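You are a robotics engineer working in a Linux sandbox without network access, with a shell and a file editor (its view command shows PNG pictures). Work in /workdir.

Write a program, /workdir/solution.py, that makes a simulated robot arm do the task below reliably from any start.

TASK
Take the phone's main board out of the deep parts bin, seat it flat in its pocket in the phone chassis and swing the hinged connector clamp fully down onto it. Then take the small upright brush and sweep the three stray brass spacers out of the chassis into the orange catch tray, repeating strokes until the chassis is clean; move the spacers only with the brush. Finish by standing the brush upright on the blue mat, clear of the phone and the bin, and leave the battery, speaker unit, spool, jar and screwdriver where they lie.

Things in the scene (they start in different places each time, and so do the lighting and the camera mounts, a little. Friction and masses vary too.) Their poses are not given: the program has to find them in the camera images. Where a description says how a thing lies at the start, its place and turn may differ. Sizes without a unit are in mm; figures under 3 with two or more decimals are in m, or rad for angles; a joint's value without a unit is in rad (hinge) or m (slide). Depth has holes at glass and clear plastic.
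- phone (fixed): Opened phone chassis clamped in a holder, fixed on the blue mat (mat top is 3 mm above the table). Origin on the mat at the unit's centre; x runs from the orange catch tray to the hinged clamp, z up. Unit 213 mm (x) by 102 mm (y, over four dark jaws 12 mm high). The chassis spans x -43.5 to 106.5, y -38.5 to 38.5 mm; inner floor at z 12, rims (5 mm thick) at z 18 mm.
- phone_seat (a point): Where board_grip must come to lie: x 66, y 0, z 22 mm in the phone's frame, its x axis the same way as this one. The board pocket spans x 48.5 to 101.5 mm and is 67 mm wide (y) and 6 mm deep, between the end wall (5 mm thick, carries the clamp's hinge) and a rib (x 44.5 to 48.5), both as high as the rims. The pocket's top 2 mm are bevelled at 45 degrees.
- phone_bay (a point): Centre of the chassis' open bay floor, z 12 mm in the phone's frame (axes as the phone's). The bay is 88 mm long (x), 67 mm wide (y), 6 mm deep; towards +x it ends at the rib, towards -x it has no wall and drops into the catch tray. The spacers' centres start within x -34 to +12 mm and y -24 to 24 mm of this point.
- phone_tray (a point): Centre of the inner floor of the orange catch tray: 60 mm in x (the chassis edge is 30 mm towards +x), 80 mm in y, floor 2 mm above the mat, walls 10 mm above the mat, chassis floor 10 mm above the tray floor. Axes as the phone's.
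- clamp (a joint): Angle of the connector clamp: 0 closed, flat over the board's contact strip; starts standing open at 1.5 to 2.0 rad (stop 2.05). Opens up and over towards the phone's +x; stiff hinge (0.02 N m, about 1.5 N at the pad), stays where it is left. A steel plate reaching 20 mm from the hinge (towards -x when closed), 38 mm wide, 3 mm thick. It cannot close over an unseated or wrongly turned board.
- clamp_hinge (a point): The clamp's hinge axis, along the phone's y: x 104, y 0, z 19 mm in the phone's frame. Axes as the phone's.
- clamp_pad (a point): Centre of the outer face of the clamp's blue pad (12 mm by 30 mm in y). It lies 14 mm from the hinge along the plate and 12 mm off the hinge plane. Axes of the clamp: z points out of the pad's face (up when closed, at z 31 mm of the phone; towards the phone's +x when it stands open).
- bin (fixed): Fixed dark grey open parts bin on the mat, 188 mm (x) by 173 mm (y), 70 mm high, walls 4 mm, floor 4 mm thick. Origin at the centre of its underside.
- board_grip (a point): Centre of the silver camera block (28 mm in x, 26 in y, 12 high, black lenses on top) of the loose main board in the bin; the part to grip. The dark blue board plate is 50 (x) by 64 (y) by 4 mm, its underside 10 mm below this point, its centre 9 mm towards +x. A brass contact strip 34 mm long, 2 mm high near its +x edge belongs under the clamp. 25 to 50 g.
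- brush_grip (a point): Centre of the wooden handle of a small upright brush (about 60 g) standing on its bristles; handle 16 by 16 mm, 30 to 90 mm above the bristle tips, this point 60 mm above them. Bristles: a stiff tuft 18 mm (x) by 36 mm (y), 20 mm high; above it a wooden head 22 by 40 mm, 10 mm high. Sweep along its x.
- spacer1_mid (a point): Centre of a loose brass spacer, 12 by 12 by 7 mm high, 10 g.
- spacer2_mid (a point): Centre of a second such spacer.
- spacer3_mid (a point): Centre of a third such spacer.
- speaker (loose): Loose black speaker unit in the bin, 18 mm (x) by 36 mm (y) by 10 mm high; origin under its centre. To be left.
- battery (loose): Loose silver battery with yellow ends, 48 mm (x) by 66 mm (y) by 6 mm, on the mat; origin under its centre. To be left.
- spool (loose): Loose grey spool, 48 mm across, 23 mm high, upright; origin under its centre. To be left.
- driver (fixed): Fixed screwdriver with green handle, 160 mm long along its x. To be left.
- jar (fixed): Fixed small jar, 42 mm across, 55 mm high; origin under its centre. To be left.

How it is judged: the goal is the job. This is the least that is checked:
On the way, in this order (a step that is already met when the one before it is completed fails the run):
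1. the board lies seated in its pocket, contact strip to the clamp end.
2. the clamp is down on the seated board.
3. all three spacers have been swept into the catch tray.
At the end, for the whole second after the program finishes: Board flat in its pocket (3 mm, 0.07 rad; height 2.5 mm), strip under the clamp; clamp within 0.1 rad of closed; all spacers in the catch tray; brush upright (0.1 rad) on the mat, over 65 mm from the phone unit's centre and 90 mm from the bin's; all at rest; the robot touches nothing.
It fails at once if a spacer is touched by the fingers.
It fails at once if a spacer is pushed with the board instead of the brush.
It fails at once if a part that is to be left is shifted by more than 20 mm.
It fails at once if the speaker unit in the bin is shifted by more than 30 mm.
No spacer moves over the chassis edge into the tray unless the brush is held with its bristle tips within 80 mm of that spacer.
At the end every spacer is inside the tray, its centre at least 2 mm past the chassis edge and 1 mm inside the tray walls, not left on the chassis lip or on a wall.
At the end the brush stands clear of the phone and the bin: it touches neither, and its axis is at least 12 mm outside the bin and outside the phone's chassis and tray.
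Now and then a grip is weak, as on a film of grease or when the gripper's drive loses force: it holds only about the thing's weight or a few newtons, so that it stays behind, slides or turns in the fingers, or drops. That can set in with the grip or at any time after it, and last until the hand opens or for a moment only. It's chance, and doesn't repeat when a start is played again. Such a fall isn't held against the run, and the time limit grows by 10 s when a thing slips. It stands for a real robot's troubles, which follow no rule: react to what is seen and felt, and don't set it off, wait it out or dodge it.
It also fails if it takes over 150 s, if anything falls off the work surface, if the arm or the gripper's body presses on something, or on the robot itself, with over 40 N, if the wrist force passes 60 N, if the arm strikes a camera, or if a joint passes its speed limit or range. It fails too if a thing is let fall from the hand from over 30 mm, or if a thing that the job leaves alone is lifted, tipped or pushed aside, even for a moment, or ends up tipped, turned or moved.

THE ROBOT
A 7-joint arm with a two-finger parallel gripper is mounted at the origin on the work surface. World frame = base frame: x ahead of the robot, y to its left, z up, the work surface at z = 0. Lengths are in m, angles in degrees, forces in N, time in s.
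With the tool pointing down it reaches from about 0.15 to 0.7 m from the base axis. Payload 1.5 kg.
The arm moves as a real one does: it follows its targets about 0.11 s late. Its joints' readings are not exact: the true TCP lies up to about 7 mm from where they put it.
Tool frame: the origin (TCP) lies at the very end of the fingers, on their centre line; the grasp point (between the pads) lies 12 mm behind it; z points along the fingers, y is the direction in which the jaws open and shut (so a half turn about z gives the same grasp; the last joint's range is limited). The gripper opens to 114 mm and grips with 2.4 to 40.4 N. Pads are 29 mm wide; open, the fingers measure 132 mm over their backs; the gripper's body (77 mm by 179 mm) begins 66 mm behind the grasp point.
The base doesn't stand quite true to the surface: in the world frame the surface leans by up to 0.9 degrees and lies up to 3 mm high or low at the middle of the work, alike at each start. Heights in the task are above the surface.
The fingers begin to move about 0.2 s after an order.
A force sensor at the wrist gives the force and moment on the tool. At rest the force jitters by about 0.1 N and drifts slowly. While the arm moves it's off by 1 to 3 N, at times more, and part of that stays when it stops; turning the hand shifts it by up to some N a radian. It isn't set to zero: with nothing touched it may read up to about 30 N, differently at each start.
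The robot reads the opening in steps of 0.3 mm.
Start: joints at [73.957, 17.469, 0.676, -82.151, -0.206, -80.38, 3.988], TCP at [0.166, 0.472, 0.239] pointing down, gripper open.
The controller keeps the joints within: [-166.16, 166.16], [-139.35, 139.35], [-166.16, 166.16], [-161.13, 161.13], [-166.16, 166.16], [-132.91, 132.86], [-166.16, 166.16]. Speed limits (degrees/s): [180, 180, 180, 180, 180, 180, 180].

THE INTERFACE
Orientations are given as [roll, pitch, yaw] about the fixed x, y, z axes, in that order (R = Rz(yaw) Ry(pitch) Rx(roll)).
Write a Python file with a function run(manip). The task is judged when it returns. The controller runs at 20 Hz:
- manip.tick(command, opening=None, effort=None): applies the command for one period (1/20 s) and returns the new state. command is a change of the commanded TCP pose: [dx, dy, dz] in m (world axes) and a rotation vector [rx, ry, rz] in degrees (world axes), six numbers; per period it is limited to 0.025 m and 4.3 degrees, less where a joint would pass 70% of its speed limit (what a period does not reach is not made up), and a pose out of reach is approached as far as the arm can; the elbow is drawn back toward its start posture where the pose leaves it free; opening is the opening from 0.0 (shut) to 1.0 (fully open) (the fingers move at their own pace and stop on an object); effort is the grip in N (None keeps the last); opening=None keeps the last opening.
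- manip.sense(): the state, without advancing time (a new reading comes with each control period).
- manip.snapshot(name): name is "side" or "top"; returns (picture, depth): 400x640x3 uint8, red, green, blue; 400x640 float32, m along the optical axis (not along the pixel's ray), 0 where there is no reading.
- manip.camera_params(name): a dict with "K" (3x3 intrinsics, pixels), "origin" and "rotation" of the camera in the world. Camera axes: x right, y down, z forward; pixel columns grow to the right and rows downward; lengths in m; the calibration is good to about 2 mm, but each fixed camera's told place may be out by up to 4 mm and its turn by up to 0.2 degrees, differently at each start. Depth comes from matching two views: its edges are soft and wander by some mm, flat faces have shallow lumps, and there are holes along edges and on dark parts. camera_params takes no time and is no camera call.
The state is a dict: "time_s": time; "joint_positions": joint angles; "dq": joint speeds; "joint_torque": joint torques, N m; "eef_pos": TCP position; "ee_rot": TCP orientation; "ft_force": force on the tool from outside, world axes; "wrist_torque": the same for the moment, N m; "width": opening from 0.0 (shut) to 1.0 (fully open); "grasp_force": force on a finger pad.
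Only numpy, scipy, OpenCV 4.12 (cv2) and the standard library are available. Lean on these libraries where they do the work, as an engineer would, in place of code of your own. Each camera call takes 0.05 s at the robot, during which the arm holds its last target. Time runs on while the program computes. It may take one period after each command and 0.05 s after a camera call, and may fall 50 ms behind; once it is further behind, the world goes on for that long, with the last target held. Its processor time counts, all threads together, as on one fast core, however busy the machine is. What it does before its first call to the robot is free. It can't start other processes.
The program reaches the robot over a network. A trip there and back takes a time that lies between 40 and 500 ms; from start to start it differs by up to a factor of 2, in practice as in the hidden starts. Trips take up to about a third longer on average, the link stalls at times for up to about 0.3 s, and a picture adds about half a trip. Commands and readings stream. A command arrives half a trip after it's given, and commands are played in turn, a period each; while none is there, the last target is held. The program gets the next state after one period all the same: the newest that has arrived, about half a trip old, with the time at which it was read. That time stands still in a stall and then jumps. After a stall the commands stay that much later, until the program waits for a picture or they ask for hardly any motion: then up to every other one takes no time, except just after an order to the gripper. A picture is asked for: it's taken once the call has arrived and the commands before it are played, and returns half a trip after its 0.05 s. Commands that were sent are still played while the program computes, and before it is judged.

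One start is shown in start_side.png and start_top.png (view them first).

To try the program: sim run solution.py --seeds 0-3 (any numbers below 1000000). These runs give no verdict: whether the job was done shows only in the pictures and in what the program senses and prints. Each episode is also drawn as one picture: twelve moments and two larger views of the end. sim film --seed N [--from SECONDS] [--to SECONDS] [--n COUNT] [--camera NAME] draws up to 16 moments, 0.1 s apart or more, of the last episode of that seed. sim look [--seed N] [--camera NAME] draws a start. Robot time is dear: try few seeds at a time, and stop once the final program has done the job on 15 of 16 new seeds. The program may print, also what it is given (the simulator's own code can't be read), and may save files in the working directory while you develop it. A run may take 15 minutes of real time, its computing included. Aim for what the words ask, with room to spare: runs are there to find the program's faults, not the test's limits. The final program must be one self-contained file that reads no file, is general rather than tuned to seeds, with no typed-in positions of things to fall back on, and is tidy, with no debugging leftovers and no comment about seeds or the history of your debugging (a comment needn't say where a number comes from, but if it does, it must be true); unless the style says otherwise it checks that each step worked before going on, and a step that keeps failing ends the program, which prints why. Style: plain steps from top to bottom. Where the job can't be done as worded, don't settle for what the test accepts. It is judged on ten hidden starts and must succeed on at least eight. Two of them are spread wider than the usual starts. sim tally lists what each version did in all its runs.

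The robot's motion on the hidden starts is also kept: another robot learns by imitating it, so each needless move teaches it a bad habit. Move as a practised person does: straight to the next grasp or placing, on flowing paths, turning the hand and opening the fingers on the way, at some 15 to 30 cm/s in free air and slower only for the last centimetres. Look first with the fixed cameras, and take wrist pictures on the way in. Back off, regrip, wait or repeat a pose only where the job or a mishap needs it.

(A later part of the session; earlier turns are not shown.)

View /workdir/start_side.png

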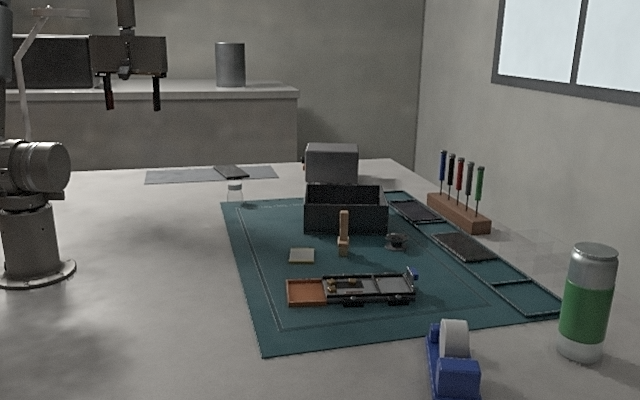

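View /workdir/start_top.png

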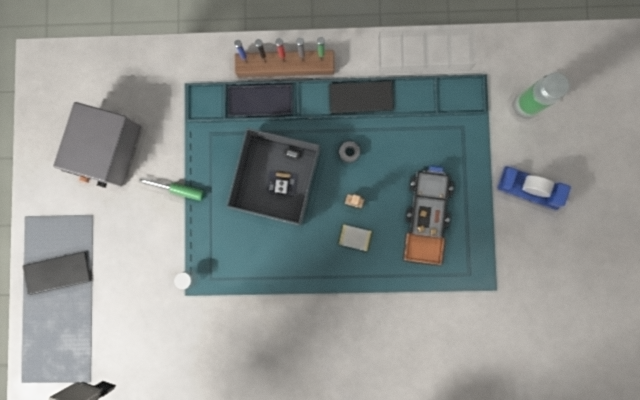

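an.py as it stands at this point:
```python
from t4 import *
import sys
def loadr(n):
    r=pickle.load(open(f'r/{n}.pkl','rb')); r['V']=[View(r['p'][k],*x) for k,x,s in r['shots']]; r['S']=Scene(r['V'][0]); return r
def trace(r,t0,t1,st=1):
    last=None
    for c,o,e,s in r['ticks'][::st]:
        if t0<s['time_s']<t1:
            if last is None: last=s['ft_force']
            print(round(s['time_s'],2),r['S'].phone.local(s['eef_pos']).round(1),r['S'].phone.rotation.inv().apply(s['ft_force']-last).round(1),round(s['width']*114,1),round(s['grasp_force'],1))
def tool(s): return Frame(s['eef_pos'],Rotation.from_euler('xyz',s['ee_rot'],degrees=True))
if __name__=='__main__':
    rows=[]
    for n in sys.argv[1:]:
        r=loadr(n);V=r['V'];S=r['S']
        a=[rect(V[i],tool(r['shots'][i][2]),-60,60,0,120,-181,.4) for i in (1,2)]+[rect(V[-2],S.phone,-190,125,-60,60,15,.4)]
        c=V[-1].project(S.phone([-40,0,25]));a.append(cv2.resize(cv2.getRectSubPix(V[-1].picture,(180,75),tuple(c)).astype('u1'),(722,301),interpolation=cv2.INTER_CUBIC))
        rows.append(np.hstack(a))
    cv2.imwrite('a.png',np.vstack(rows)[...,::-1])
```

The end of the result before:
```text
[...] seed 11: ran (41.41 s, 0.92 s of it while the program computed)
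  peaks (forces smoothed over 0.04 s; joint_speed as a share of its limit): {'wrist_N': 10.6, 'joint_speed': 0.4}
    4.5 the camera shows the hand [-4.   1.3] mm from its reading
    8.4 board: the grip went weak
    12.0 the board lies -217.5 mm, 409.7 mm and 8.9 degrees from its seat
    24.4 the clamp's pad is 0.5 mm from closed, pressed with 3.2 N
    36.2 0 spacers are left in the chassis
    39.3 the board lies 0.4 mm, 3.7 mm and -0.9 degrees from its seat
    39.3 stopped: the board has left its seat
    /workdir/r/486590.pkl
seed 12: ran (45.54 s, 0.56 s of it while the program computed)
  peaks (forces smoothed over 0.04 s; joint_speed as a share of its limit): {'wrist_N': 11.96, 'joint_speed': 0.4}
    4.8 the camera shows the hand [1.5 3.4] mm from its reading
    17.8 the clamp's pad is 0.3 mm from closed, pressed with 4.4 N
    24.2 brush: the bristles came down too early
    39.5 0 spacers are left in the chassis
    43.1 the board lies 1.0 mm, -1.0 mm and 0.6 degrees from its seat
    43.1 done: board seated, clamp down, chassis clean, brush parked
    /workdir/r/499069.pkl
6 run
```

```bash
cd /workdir; python3 -c "
from an import *
np.set_printoptions(suppress=True)
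rows=[]
for n in (488370,476703,487598,515193,486590,499069):
  r=loadr(n);V=r['V'];S=r['S'];T=tool(r['shots'][1][2]);o=S.hand_offset(V[1],T);T2=Frame(T.origin+o,T.rotation)
  print(n,T.origin.round(3),S.phone.origin.round(3),round(S.phone.yaw,1),((r['shots'][1][2]['eef_pos']-np.sum([c[:3] for c,_,_,s in r['ticks'] if s['time_s']<r['shots'][1][2]['time_s']],0)-START)*1e3).round(1))
  a=rect(V[1],T2,-60,60,0,120,-181,.4);cv2.rectangle(a,(150-52,75),(150+52,301),(0,255,0))
  b=[rect(v,S.phone,-115,125,-60,60,15,.4) for v in (V[0],V[-2] if n!=476703 else V[2])]
  for x in b: cv2.rectangle(x,(409,66),(541,234),(0,255,0))
  rows.append(np.hstack([a]+b))
cv2.imwrite('a.png',np.vstack(rows)[...,::-1])
r=loadr(515193);trace(r,11,14.5,2);print()
r=loadr(499069);trace(r,22.5,24.6,1);print()
r=loadr(487598);trace(r,20.5,22.4,1);print()
r=loadr(488370);trace(r,8,11,2);print();trace(r,18.4,20.4,2)
"
```

View /workdir/a.png

```text
488370 [0.466 0.034 0.128] [0.547 0.182 0.006] -5.3 [0.2 0.1 0.1]
476703 [0.459 0.028 0.128] [0.563 0.219 0.006] -6.7 [0.4 0.1 0.1]
487598 [0.466 0.021 0.128] [0.493 0.218 0.005] 6.9 [0.5 0.1 0. ]
515193 [0.547 0.094 0.128] [ 0.523 -0.248  0.007] -9.1 [ 0.4  0.2 -0.3]
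486590 [0.448 0.118 0.128] [ 0.526 -0.28   0.007] -12.3 [0.2 0.1 0.1]
499069 [0.479 0.153 0.128] [0.522 0.249 0.005] -8.2 [0.2 0.1 0.1]
11.01 [ 43.7  50.7 116.3] [0. 0. 0.] 25.8 19.4
11.17 [ 53.9  12.9 113.5] [ 0.1 -2.3  2.6] 25.8 19.4
11.25 [ 57.4   2.  107.2] [ 0.3 -1.8  2.3] 25.8 19.4
11.34 [60.1 -2.7 95.8] [-0.6 -1.7  2.9] 25.8 19.4
11.4 [63.  -3.2 87.7] [ 0.6 -1.4  2.2] 25.8 19.4
11.55 [63.1 -1.3 64.8] [-0.5 -0.1  1.4] 25.8 19.4
11.67 [63.5 -0.9 51.4] [-0.8 -1.1  0.9] 25.8 19.4
11.76 [63.9 -0.8 44.5] [-0.5 -1.3  1.4] 25.8 19.4
11.87 [64.7 -0.9 38.8] [-0.  -1.4  1.8] 25.8 19.4
11.97 [65.2 -0.9 34.7] [ 0.4 -1.3  1.5] 25.8 19.4
12.07 [65.5 -1.  31.8] [-0.1 -0.7  1.3] 25.8 19.4
12.13 [65.5 -1.1 30.5] [ 0.  -1.1  1.3] 25.8 19.4
12.23 [65.6 -1.2 28.8] [ 0.1 -1.8  1.7] 25.8 19.4
12.34 [65.5 -1.2 27.2] [ 0.2 -1.4  1.5] 25.8 19.4
12.44 [65.5 -1.2 25.6] [-0.2 -1.5  1.8] 25.8 19.4
12.53 [65.5 -1.2 24.2] [-0.2 -1.5  1.5] 25.8 19.4
12.64 [65.5 -1.2 22.6] [ 0.3 -1.3  1.5] 25.8 19.4
12.74 [65.4 -1.2 21.1] [-0.1 -1.2  1.8] 25.8 19.4
12.86 [65.4 -1.2 20.6] [-0.1 -1.2  3.8] 25.8 19.4
12.96 [65.4 -1.2 20. ] [ 0.  -1.   3.9] 25.8 19.4
12.96 [65.4 -1.2 20. ] [ 0.  -1.   3.9] 25.8 19.4
13.12 [65.4 -1.2 19.3] [-0.2 -1.   3.8] 25.8 19.4
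13.22 [65.4 -1.2 19. ] [-0.2 -1.1  3.7] 25.8 19.4
13.35 [65.3 -1.2 18.6] [-0.4 -1.   3.6] 25.8 19.4
13.46 [65.3 -1.2 18.4] [-0.  -1.2  3.6] 25.8 19.4
13.54 [65.3 -1.2 18.2] [ 0.  -1.3  3.8] 25.8 19.4
13.64 [65.3 -1.2 17.9] [-0.1 -1.2  3.9] 25.8 19.4
13.75 [65.4 -1.2 17.8] [-0.2 -0.9  4.1] 25.8 19.4
13.85 [65.6 -1.3 17.5] [-0.  -1.4  3.9] 25.8 19.4
13.96 [65.7 -1.3 17.4] [-0.1 -1.2  4.1] 25.8 19.4
14.07 [65.8 -1.3 17.2] [ 0.4 -1.5  4.3] 25.8 19.4
14.16 [65.8 -1.2 17.3] [ 0.8 -1.7  3.2] 25.8 19.5
14.26 [65.6 -1.2 17.4] [ 0.9 -1.5  2.5] 25.8 19.4
14.33 [65.3 -1.2 17.7] [ 0.7 -1.4  2.7] 25.8 19.3
14.46 [65.  -1.1 18.1] [ 0.6 -1.6  1.8] 25.8 19.3

22.55 [ 157.  -159.4   99.5] [0. 0. 0.] 15.8 16.0
22.62 [ 153.4 -155.1  107.9] [-0.6 -0.2 -0.4] 15.8 16.0
22.68 [ 150.4 -150.5  112.8] [-0.3  1.1  0.6] 15.8 16.0
22.73 [ 146.9 -144.3  116.3] [ 0.6 -0.3 -0.1] 15.8 16.0
22.77 [ 140.2 -137.3  118. ] [-1.1  0.1  0.6] 15.8 16.0
22.84 [ 131.  -126.3  118.6] [ 0.4  0.4 -0.6] 15.8 16.0
22.89 [ 124.  -117.5  118.7] [1.3 1.  0.3] 15.8 16.0
22.94 [ 116.7 -108.9  118.7] [0.7 1.7 1.3] 15.8 16.0
22.97 [ 112.9 -104.6  118.7] [0.7 0.7 0.3] 15.8 16.0
23.02 [105.6 -96.  118.7] [0.8 1.  1.1] 15.8 16.0
23.07 [ 98.2 -87.5 118.7] [-0.5  0.6  0.9] 15.8 16.0
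23.13 [ 88.4 -76.1 118.6] [-1.4  1.3  0.5] 15.8 16.0
23.18 [ 81.1 -67.6 118.6] [-1.4  1.5  0.6] 15.8 16.0
23.2 [ 78.6 -64.8 118.6] [-0.8  0.6  1.2] 15.8 16.0
23.24 [ 72.5 -57.7 118.6] [-0.4  2.5  1.2] 15.8 16.0
23.29 [ 65.1 -49.2 118.5] [0.1 1.4 1.6] 15.8 16.0
23.38 [ 51.8 -33.3 117.8] [0.5 1.3 1. ] 15.8 16.0
23.43 [ 45.5 -25.5 116.6] [-1.4  3.3  0.7] 15.8 16.0
23.48 [ 40.6 -19.9 114.5] [-0.5  1.5 -0. ] 15.8 16.0
23.53 [ 36.8 -15.7 111.5] [0.2 2.  0. ] 15.8 16.0
23.58 [ 34.2 -12.8 108.5] [0.1 1.6 0. ] 15.8 16.0
23.58 [ 34.2 -12.8 108.5] [0.1 1.6 0. ] 15.8 16.0
23.62 [ 32.9 -11.5 105.7] [-0.5  1.5  0.4] 15.8 16.0
23.68 [ 32.4 -11.5 100.4] [0.  0.5 0.9] 15.8 16.0
23.76 [ 32.1 -13.   89.1] [0.  0.7 0.1] 15.8 16.0
23.81 [ 31.8 -13.6  82.3] [-0.5  0.9  0.1] 15.8 16.0
23.84 [ 31.6 -13.9  78.2] [-0.6  1.4  0.5] 15.8 16.0
23.89 [ 31.6 -14.6  72.9] [-0.4  1.5  0.6] 15.8 16.0
23.94 [ 31.7 -15.3  68.6] [-0.   1.7  0.3] 15.8 16.0
24.03 [ 32.2 -16.5  63.4] [-0.4  1.2 -0.3] 15.8 16.0
24.08 [ 32.5 -16.9  61.6] [-0.3  1.3  0.1] 15.8 16.0
24.14 [ 33.  -17.1  60. ] [-0.4  1.4  0.3] 15.8 16.0
24.19 [ 33.  -17.3  59.7] [-0.6  1.9  8.8] 15.8 16.0
24.24 [ 32.8 -17.2  59.6] [-0.3  1.8 12.2] 15.8 16.0
24.29 [ 32.4 -17.3  59.6] [ 1.5  2.4 11.7] 15.8 16.0
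24.34 [ 30.4 -17.6  59.6] [ 2.4  1.9 12.4] 15.8 16.0
24.38 [ 27.8 -18.   59.6] [ 0.7  1.8 12.7] 15.8 16.0
24.43 [ 24.2 -18.5  59.6] [ 2.4  1.9 12.4] 15.8 16.0
24.48 [ 18.6 -18.9  59.6] [ 1.2  1.9 12.8] 15.8 16.0
24.52 [ 13.3 -18.8  59.6] [ 1.6  1.6 12.4] 15.8 16.0
24.57 [  7.9 -18.7  59.6] [ 1.7  1.5 12.9] 15.8 16.0

20.57 [ -19.4 -139.3  113.9] [0. 0. 0.] 16.1 16.0
20.61 [ -16.4 -132.1  116.8] [ 0.8 -0.3  0.5] 16.1 16.0
20.64 [ -13.6 -125.9  118.1] [ 1.3 -1.   1.4] 16.1 16.0
20.72 [  -7.7 -110.9  119.3] [ 0.2 -0.3  0.9] 16.1 16.0
20.75 [  -5.2 -104.   119.5] [-0.1 -0.5  1.1] 16.1 16.0
20.8 [ -1.5 -93.5 119.6] [-0.   0.5 -0. ] 16.1 16.0
20.85 [  2.2 -83.1 119.6] [0.7 1.  0.5] 16.1 16.0
20.86 [  2.9 -81.4 119.6] [0.2 0.5 0.6] 16.1 16.0
20.86 [  2.9 -81.4 119.6] [0.2 0.5 0.6] 16.1 16.0
21.01 [ 14.5 -50.4 119.2] [ 0.2 -2.2  0.1] 16.1 16.0
21.07 [ 19.1 -38.5 118.4] [ 1.1 -0.1  1.4] 16.1 16.0
21.12 [ 21.4 -28.8 116.8] [-0.2  0.8  1.1] 16.1 16.0
21.15 [ 22.7 -23.6 115.1] [0.1 1.7 0. ] 16.1 16.0
21.22 [ 23.4 -20.1 112.2] [-0.2  0.   0.3] 16.1 16.0
21.26 [ 23.8 -19.9 109.9] [ 0.4 -0.8  1.3] 16.1 16.0
21.28 [ 24.2 -19.2 107.9] [-0.4 -0.2  0.8] 16.1 16.0
21.37 [ 28.9 -16.  100. ] [-1.2 -0.9  0.9] 16.1 16.0
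21.4 [ 30.9 -14.7  96.2] [1.5 0.3 1.4] 16.1 16.0
21.43 [ 30.3 -14.2  92. ] [-0.4 -0.1  1.2] 16.1 16.0
21.51 [ 27.8 -14.8  82. ] [-1.3 -0.4 -0.3] 16.1 16.0
21.56 [ 27.  -15.2  76.2] [-1.2 -0.8 -0. ] 16.1 16.0
21.61 [ 27.2 -15.2  71.3] [-0.4  0.1 -0.3] 16.1 16.0
21.64 [ 27.6 -15.2  68.7] [-0.5  0.3 -0. ] 16.1 16.0
21.69 [ 28.2 -15.2  65.6] [-0.3 -0.2  0.1] 16.1 16.0
21.75 [ 28.8 -15.2  63.1] [0.4 0.  0.5] 16.1 16.0
21.8 [ 28.3 -15.5  61.6] [0.1 0.3 1.2] 16.1 16.0
21.87 [ 27.7 -15.7  60.3] [-0.1  0.4  3.6] 16.1 16.0
21.92 [ 27.8 -15.5  60. ] [ 0.5  0.9 11.2] 16.1 16.0
21.97 [ 27.5 -15.5  59.8] [ 0.9  0.9 12.5] 16.1 16.0
22.01 [ 26.7 -15.7  59.8] [ 2.1  1.2 12.4] 16.1 16.0
22.06 [ 23.8 -16.4  59.8] [ 1.9  0.  12.3] 15.8 16.0
22.11 [ 19.6 -17.3  59.8] [ 2.1 -0.2 12.5] 15.8 16.0
22.13 [ 18.  -17.5  59.9] [ 2.9  0.  12.7] 15.8 16.1
22.18 [ 13.  -17.8  60. ] [ 1.8  0.5 14.1] 15.8 16.0
22.25 [  6.  -18.3  60. ] [ 1.6  1.3 11.8] 15.8 16.0
22.28 [  2.  -18.4  59.9] [ 0.4  0.7 11.9] 15.8 16.0
22.33 [ -3.4 -18.4  60. ] [ 0.7  0.8 12.4] 15.8 16.0

8.13 [  50.4 -417.2   17. ] [0. 0. 0.] 41.9 0.0
8.24 [  50.3 -417.2   15.8] [ 0.  -0.2 -0.2] 41.9 0.0
8.29 [  50.3 -417.2   15.3] [ 0.1 -0.1 -0.1] 41.9 0.0
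8.39 [  50.3 -417.2   14.7] [ 0.2 -0.3 -0.2] 41.9 0.0
8.52 [  50.1 -417.2   14.1] [-0.  -0.1 -0.2] 41.9 0.0
8.65 [  49.9 -417.1   13.4] [ 0.3 -0.   0. ] 41.9 0.0
8.71 [  49.8 -417.1   13.1] [ 0.4 -0.3  0. ] 40.6 0.0
8.84 [  49.7 -417.1   12.5] [ 0.1 -0.2 -0. ] 27.8 0.0
8.93 [  49.7 -417.1   12.5] [-0.2 -0.3  1.6] 25.8 20.0
9.03 [  49.7 -417.1   12.5] [-0.  -0.5  0.3] 25.8 20.0
9.13 [  49.6 -417.    12.6] [ 0.1 -0.1 -0.2] 25.8 2.9
9.25 [  49.8 -417.    13.3] [ 0.  -0.3 -0.1] 25.8 2.5
9.32 [  49.9 -417.    13.6] [ 0.  -0.1 -0.1] 25.8 2.5
9.43 [  50.1 -417.1   14.1] [-0.1 -0.2 -0.4] 25.8 2.5
9.53 [  50.2 -417.1   14.3] [-0.1 -0.4 -0.3] 25.8 2.5
9.63 [  50.2 -417.1   14.4] [ 0.  -0.4 -0.3] 25.8 2.5
9.74 [  50.4 -417.2   14.9] [ 0.4 -0.4 -0.5] 25.8 2.5
9.84 [  50.  -417.1   16.3] [-0.3 -0.3 -0.3] 25.8 2.5
9.91 [  49.8 -417.1   17.1] [ 0.1 -0.  -0.4] 25.8 2.5
10.01 [  49.7 -417.1   17.7] [ 0.1 -0.3 -0.6] 25.8 2.5
10.15 [  49.7 -417.1   18.1] [ 0.2 -0.2 -0.6] 25.8 2.5
10.25 [  49.9 -417.1   18.4] [ 0.1 -0.4 -0.6] 25.8 2.5
10.34 [  50.  -417.1   18.3] [ 0.1 -0.2 -0.4] 25.8 2.5
10.45 [  50.8 -417.3   18.2] [-0.3  0.1 -0.5] 25.8 2.5
10.55 [  51.3 -417.5   17.8] [-0.1 -0.1 -0.4] 25.8 2.5
10.64 [  51.2 -417.4   17.2] [-0.1 -0.  -0.6] 25.8 2.5
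10.74 [  51.2 -417.4   16.8] [ 0.  -0.1  0. ] 25.8 2.5
10.85 [  51.1 -417.4   16.5] [ 0.2 -0.2  0.3] 25.8 2.5
10.94 [  50.9 -417.4   16.3] [ 0.1 -0.5  0. ] 25.8 2.5

18.49 [  51.5 -416.6   14.4] [0. 0. 0.] 38.8 0.0
18.58 [  51.5 -416.6   14.4] [ 0.  -0.2  0. ] 29.9 0.0
18.69 [  51.5 -416.7   14.3] [-0.1  0.   0.2] 25.8 20.0
18.79 [  51.5 -416.7   14.3] [ 0.  -0.   0.8] 25.8 20.0
18.85 [  51.5 -416.6   14.3] [-0.2  0.   0.6] 25.8 4.8
18.94 [  51.4 -416.6   14.2] [ 0.2 -0.   0.1] 26.1 1.2
19.08 [  51.4 -416.6   14.1] [-0.  -0.3  0.2] 26.1 1.2
19.19 [  51.4 -416.6   14. ] [-0.1 -0.1  0.1] 26.1 1.2
19.29 [  51.3 -416.6   14. ] [-0.  -0.2  0.1] 26.1 1.2
19.38 [  51.3 -416.6   14. ] [-0.2 -0.1  0.3] 26.1 1.2
19.49 [  50.6 -416.3   13.9] [-0.1  0.2 -0.1] 26.1 1.2
19.59 [  49.7 -416.    14. ] [ 0.3  0.1 -0.1] 26.1 1.2
19.69 [  49.6 -415.9   14.8] [ 0.1  0.2 -0.3] 26.1 1.2
19.78 [  49.7 -416.    15.6] [ 0.6  0.2 -0.3] 25.8 1.2
19.88 [  49.9 -416.1   16.6] [-0.1  0.4 -0.3] 25.8 1.2
19.95 [  50.4 -416.3   17.3] [ 0.2 -0.3 -0.3] 25.8 1.2
20.09 [  50.7 -416.4   17.5] [-0.2 -0.3 -0.2] 25.8 1.2
20.18 [  51.3 -416.6   17.5] [ 0.  -0.2 -0.1] 25.8 1.2
20.27 [  52.1 -416.8   17.5] [-0.   0.2 -0.3] 25.8 1.2
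20.38 [  52.7 -417.    17.5] [ 0.  -0.  -0.2] 25.8 1.2
```

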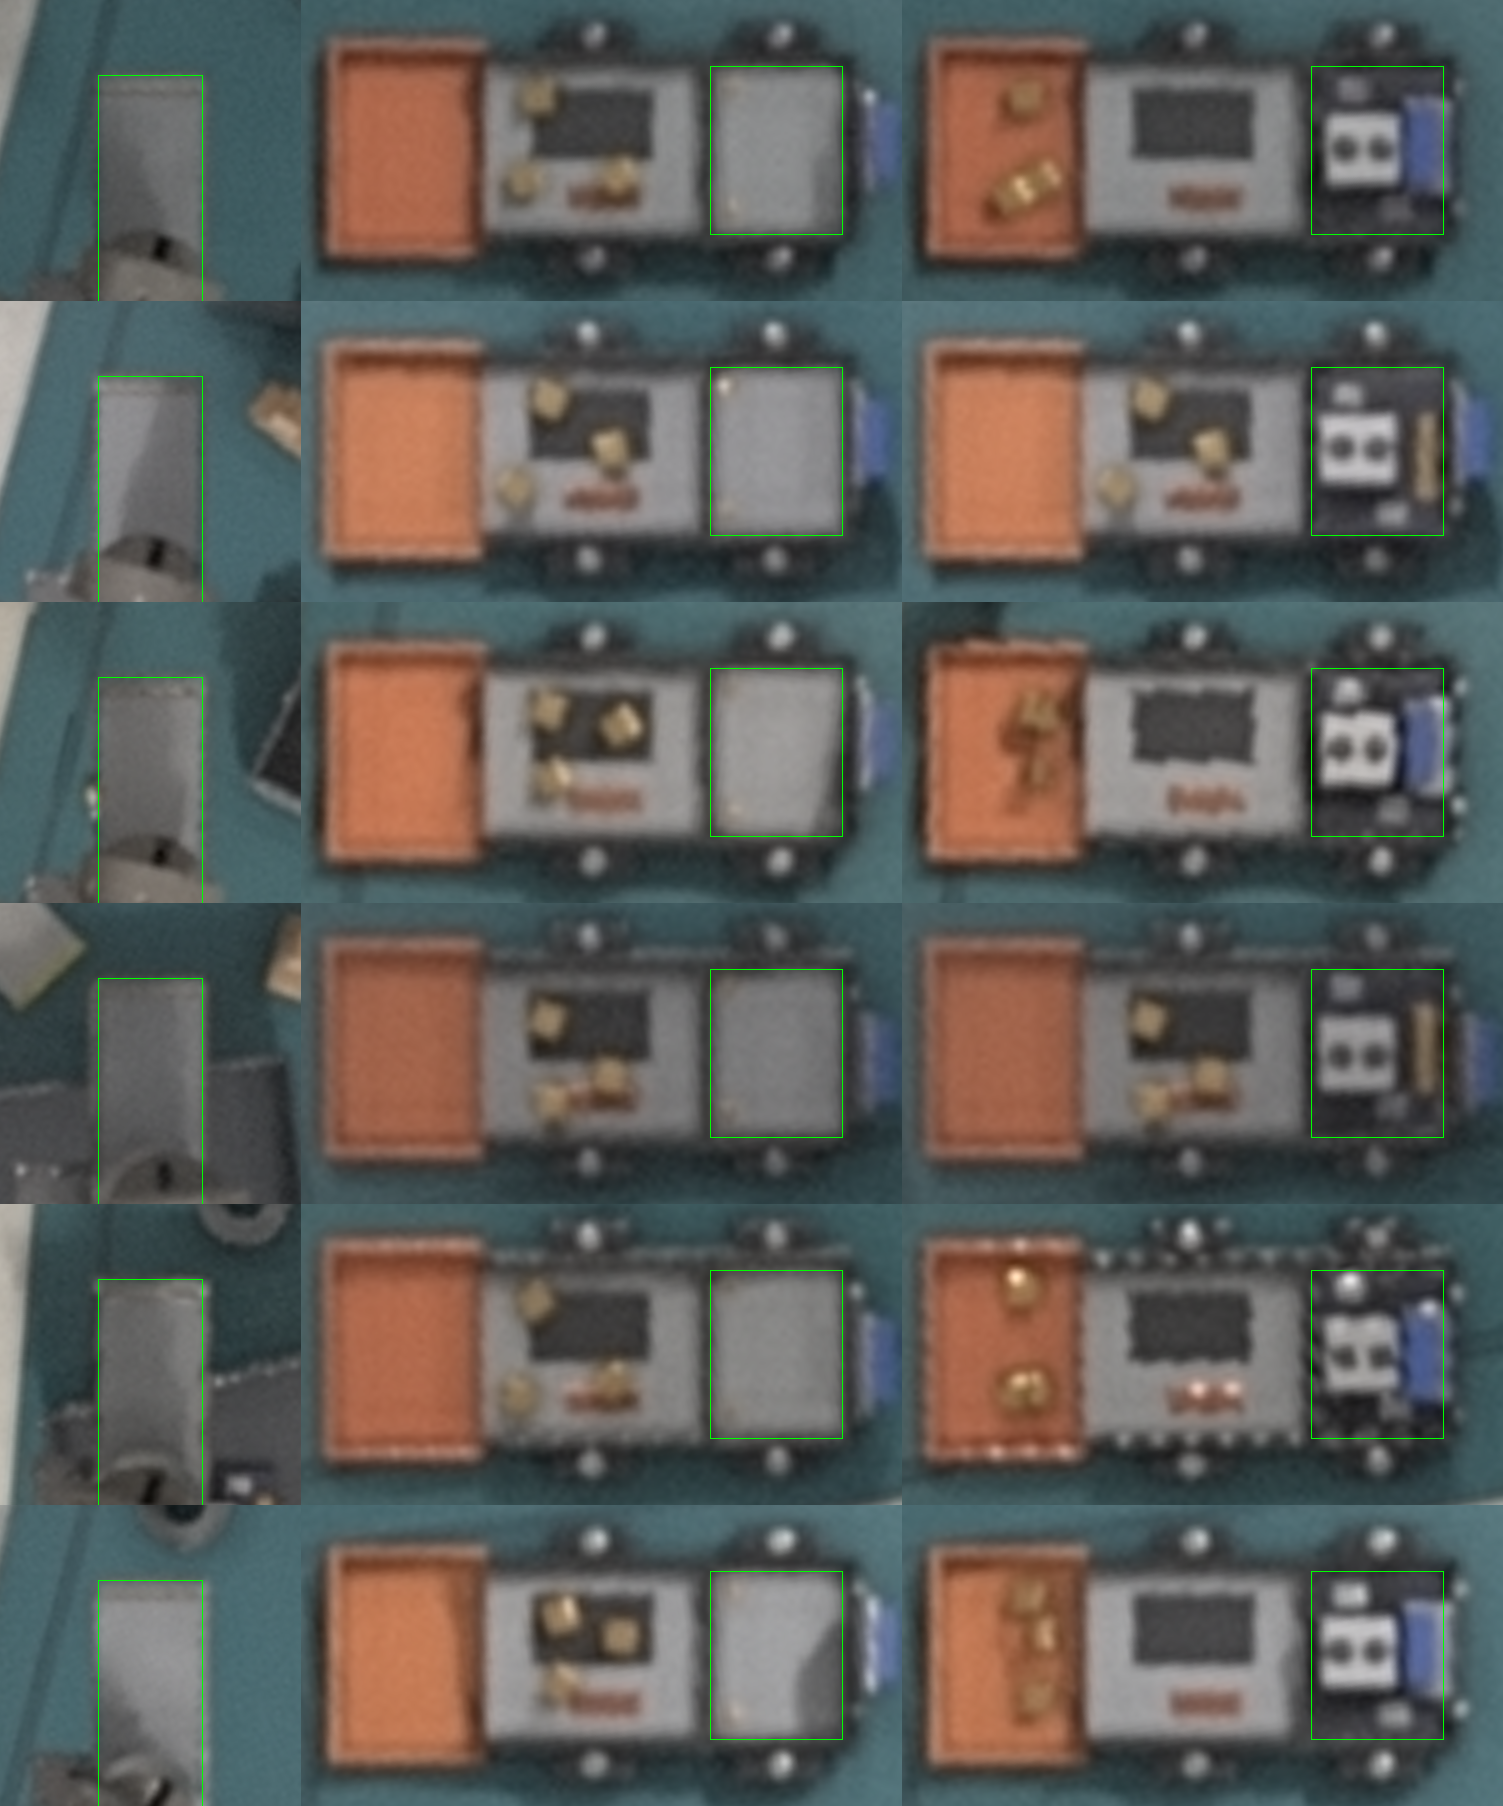

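```bash
cd /workdir; cat solution.py > cal.py; cat >> cal.py <<'E'

import pickle
def run(manip):
    np.set_printoptions(suppress=True)
    arm = Arm(manip); scene = Scene(arm.look())
    board = scene.find_board(scene.view.region(scene.bin(box(-90, 90, -90, 90, 0, 0))))
    sight_hand(arm, scene, board); print(arm.pose[:2].round(3), scene.view.origin)
    bare = morph(scene.view.teal, cv2.MORPH_CLOSE, 3) & scene.mat
    room = cv2.distanceTransform(np.uint8(bare), cv2.DIST_L2, 5) * .0024
    P = scene.view.on_level(pixels_of(room >= 0.05), 0); P = P[P[:, 0] < .68]
    plan=[((.62,.24),1),((.62,.24),-1),((.45,.0),1),((.45,.0),-1),((.62,-.24),1),((.62,-.24),-1),((.4,.2),1),((.4,-.2),-1),((.66,0),1)]
    for q, d in plan:
        if arm.state["time_s"] > 135: break
        p = at_height(P[np.linalg.norm(P[:, :2] - q, axis=1).argmin()], 0) - [.009,0,0]
        try:
            hold = pick_board(arm, board); r0 = arm.state["eef_pos"].copy(); b0 = board
            h = hold[2]
            arm.move((at_height(arm.target, TRAVEL), BRISK), (at_height(p - [0, d * .05, 0], TRAVEL), FAST), (at_height(p, TRAVEL), BRISK), (at_height(p, h + 12), BRISK), (at_height(p, h+.5), SLOW), yaw=0)
            arm.wait(.6); v = arm.look()
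            tool = Frame(arm.state["eef_pos"], Rotation.from_euler("xyz", arm.state["ee_rot"], degrees=True))
            try: mk = scene.hand_offset(v, tool)[:2] / MM
            except Failure: mk = np.zeros(2)
        except Mishap as m:
            print(m); 
            if arm.held: put_back(arm, r0+arm.offset)
            tool = None
        stand_back(arm, scene)
        board = scene.find_board(scene.view.region(level_frame(*p[:2],0)(box(-40,40,-40,40,0,0))) if tool else scene.mat)
        if tool: print((tool.origin[:2] * 1e3).round(), d, "marker", mk.round(1), "board-read", ((board.origin - tool.origin)[:2] / MM).round(1), "yaw %.1f" % board.yaw, "| at pick", (r0[:2]*1e3).round(), ((b0.origin - r0)[:2] / MM).round(1), round(b0.yaw))
E
sim run cal.py --seeds 7,10 | grep -v 'drawn\|printed'
```

```text
seed 7: ran (118.58 s, 0.94 s of it while the program computed)
  peaks (forces smoothed over 0.04 s; joint_speed as a share of its limit): {'wrist_N': 5.35, 'joint_speed': 0.38}
    the camera shows the hand [-0.   0.6] mm from its reading
    [0.458 0.028] [0.47670398 0.03842423 1.20855014]
    [659. 311.] 1 marker [-4.7  0.1] board-read [-1.6 -2.5] yaw 0.8 | at pick [ 496. -227.] [0.7 0.3] -24
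    [660. 311.] -1 marker [-5.1 -0.1] board-read [ 0.3 -2.6] yaw 1.7 | at pick [658. 308.] [-0.   0.5] 1
    [441.  -1.] 1 marker [-2.3  0.2] board-read [2.  0.2] yaw 2.2 | at pick [660. 308.] [-0.1  0.7] 2
    [441.  -1.] -1 marker [-2.5  0.2] board-read [-0.1 -0.1] yaw 0.5 | at pick [443.  -2.] [-0.   0.7] 2
    [ 670. -250.] 1 marker [-2.2  2.9] board-read [0.6 3.4] yaw -0.2 | at pick [441.  -2.] [-0.1  0.6] 1
    [ 670. -250.] -1 marker [-2.2  2.9] board-read [-0.   3.4] yaw 0.3 | at pick [ 670. -247.] [0.  0.8] 0
    [402. 156.] 1 marker [-2.6 -1.2] board-read [-0.5 -2.3] yaw 0.2 | at pick [ 670. -247.] [-0.1  0.5] 0
    [403. -95.] -1 marker [-2.   1.3] board-read [1.3 1.1] yaw 1.8 | at pick [402. 153.] [0.  0.5] 0
    [671.  78.] 1 marker [-3.9  0.5] board-read [-2.1 -0.5] yaw -0.7 | at pick [404. -95.] [-0.1  0.5] 2
seed 10: ran (124.12 s, 0.84 s of it while the program computed)
  peaks (forces smoothed over 0.04 s; joint_speed as a share of its limit): {'wrist_N': 3.97, 'joint_speed': 0.35}
    the camera shows the hand [-0.   0.9] mm from its reading
    [0.547 0.094] [0.5151932  0.03897749 1.23467565]
    [638. 277.] 1 marker [-1.1 -2.8] board-read [ 0.8 -1.6] yaw 0.4 | at pick [523. 135.] [0.3 1. ] 15
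    [638. 276.] -1 marker [-1.1 -2.3] board-read [ 0.  -1.1] yaw 1.2 | at pick [638. 274.] [-0.   0.9] 0
    [ 436. -102.] 1 marker [-0.8  3.5] board-read [0.4 3. ] yaw 0.8 | at pick [638. 274.] [-0.   0.9] 1
    [ 436. -102.] -1 marker [-0.8  3.3] board-read [-0.3  2.9] yaw 0.9 | at pick [ 436. -100.] [-0.1  0.8] 1
    [ 668. -201.] 1 marker [-1.8  2.6] board-read [-1.1  3.6] yaw 0.1 | at pick [ 435. -100.] [-0.1  0.9] 1
    [ 667. -201.] -1 marker [-1.7  2.2] board-read [-0.1  3.7] yaw 0.5 | at pick [ 667. -197.] [-0.2  0.4] 0
    [434. 261.] 1 marker [ 0.3 -1.1] board-read [ 1.4 -1.4] yaw 0.1 | at pick [ 667. -197.] [-0.2  0.3] 0
    [ 409. -135.] -1 marker [-3.4  3.7] board-read [-0.3  3.5] yaw 2.0 | at pick [435. 259.] [-0.   0.9] 0
    [609. -44.] 1 marker [-1.4  0.9] board-read [-1.3  1.8] yaw 1.0 | at pick [ 409. -132.] [-0.   0.8] 2
2 run
```

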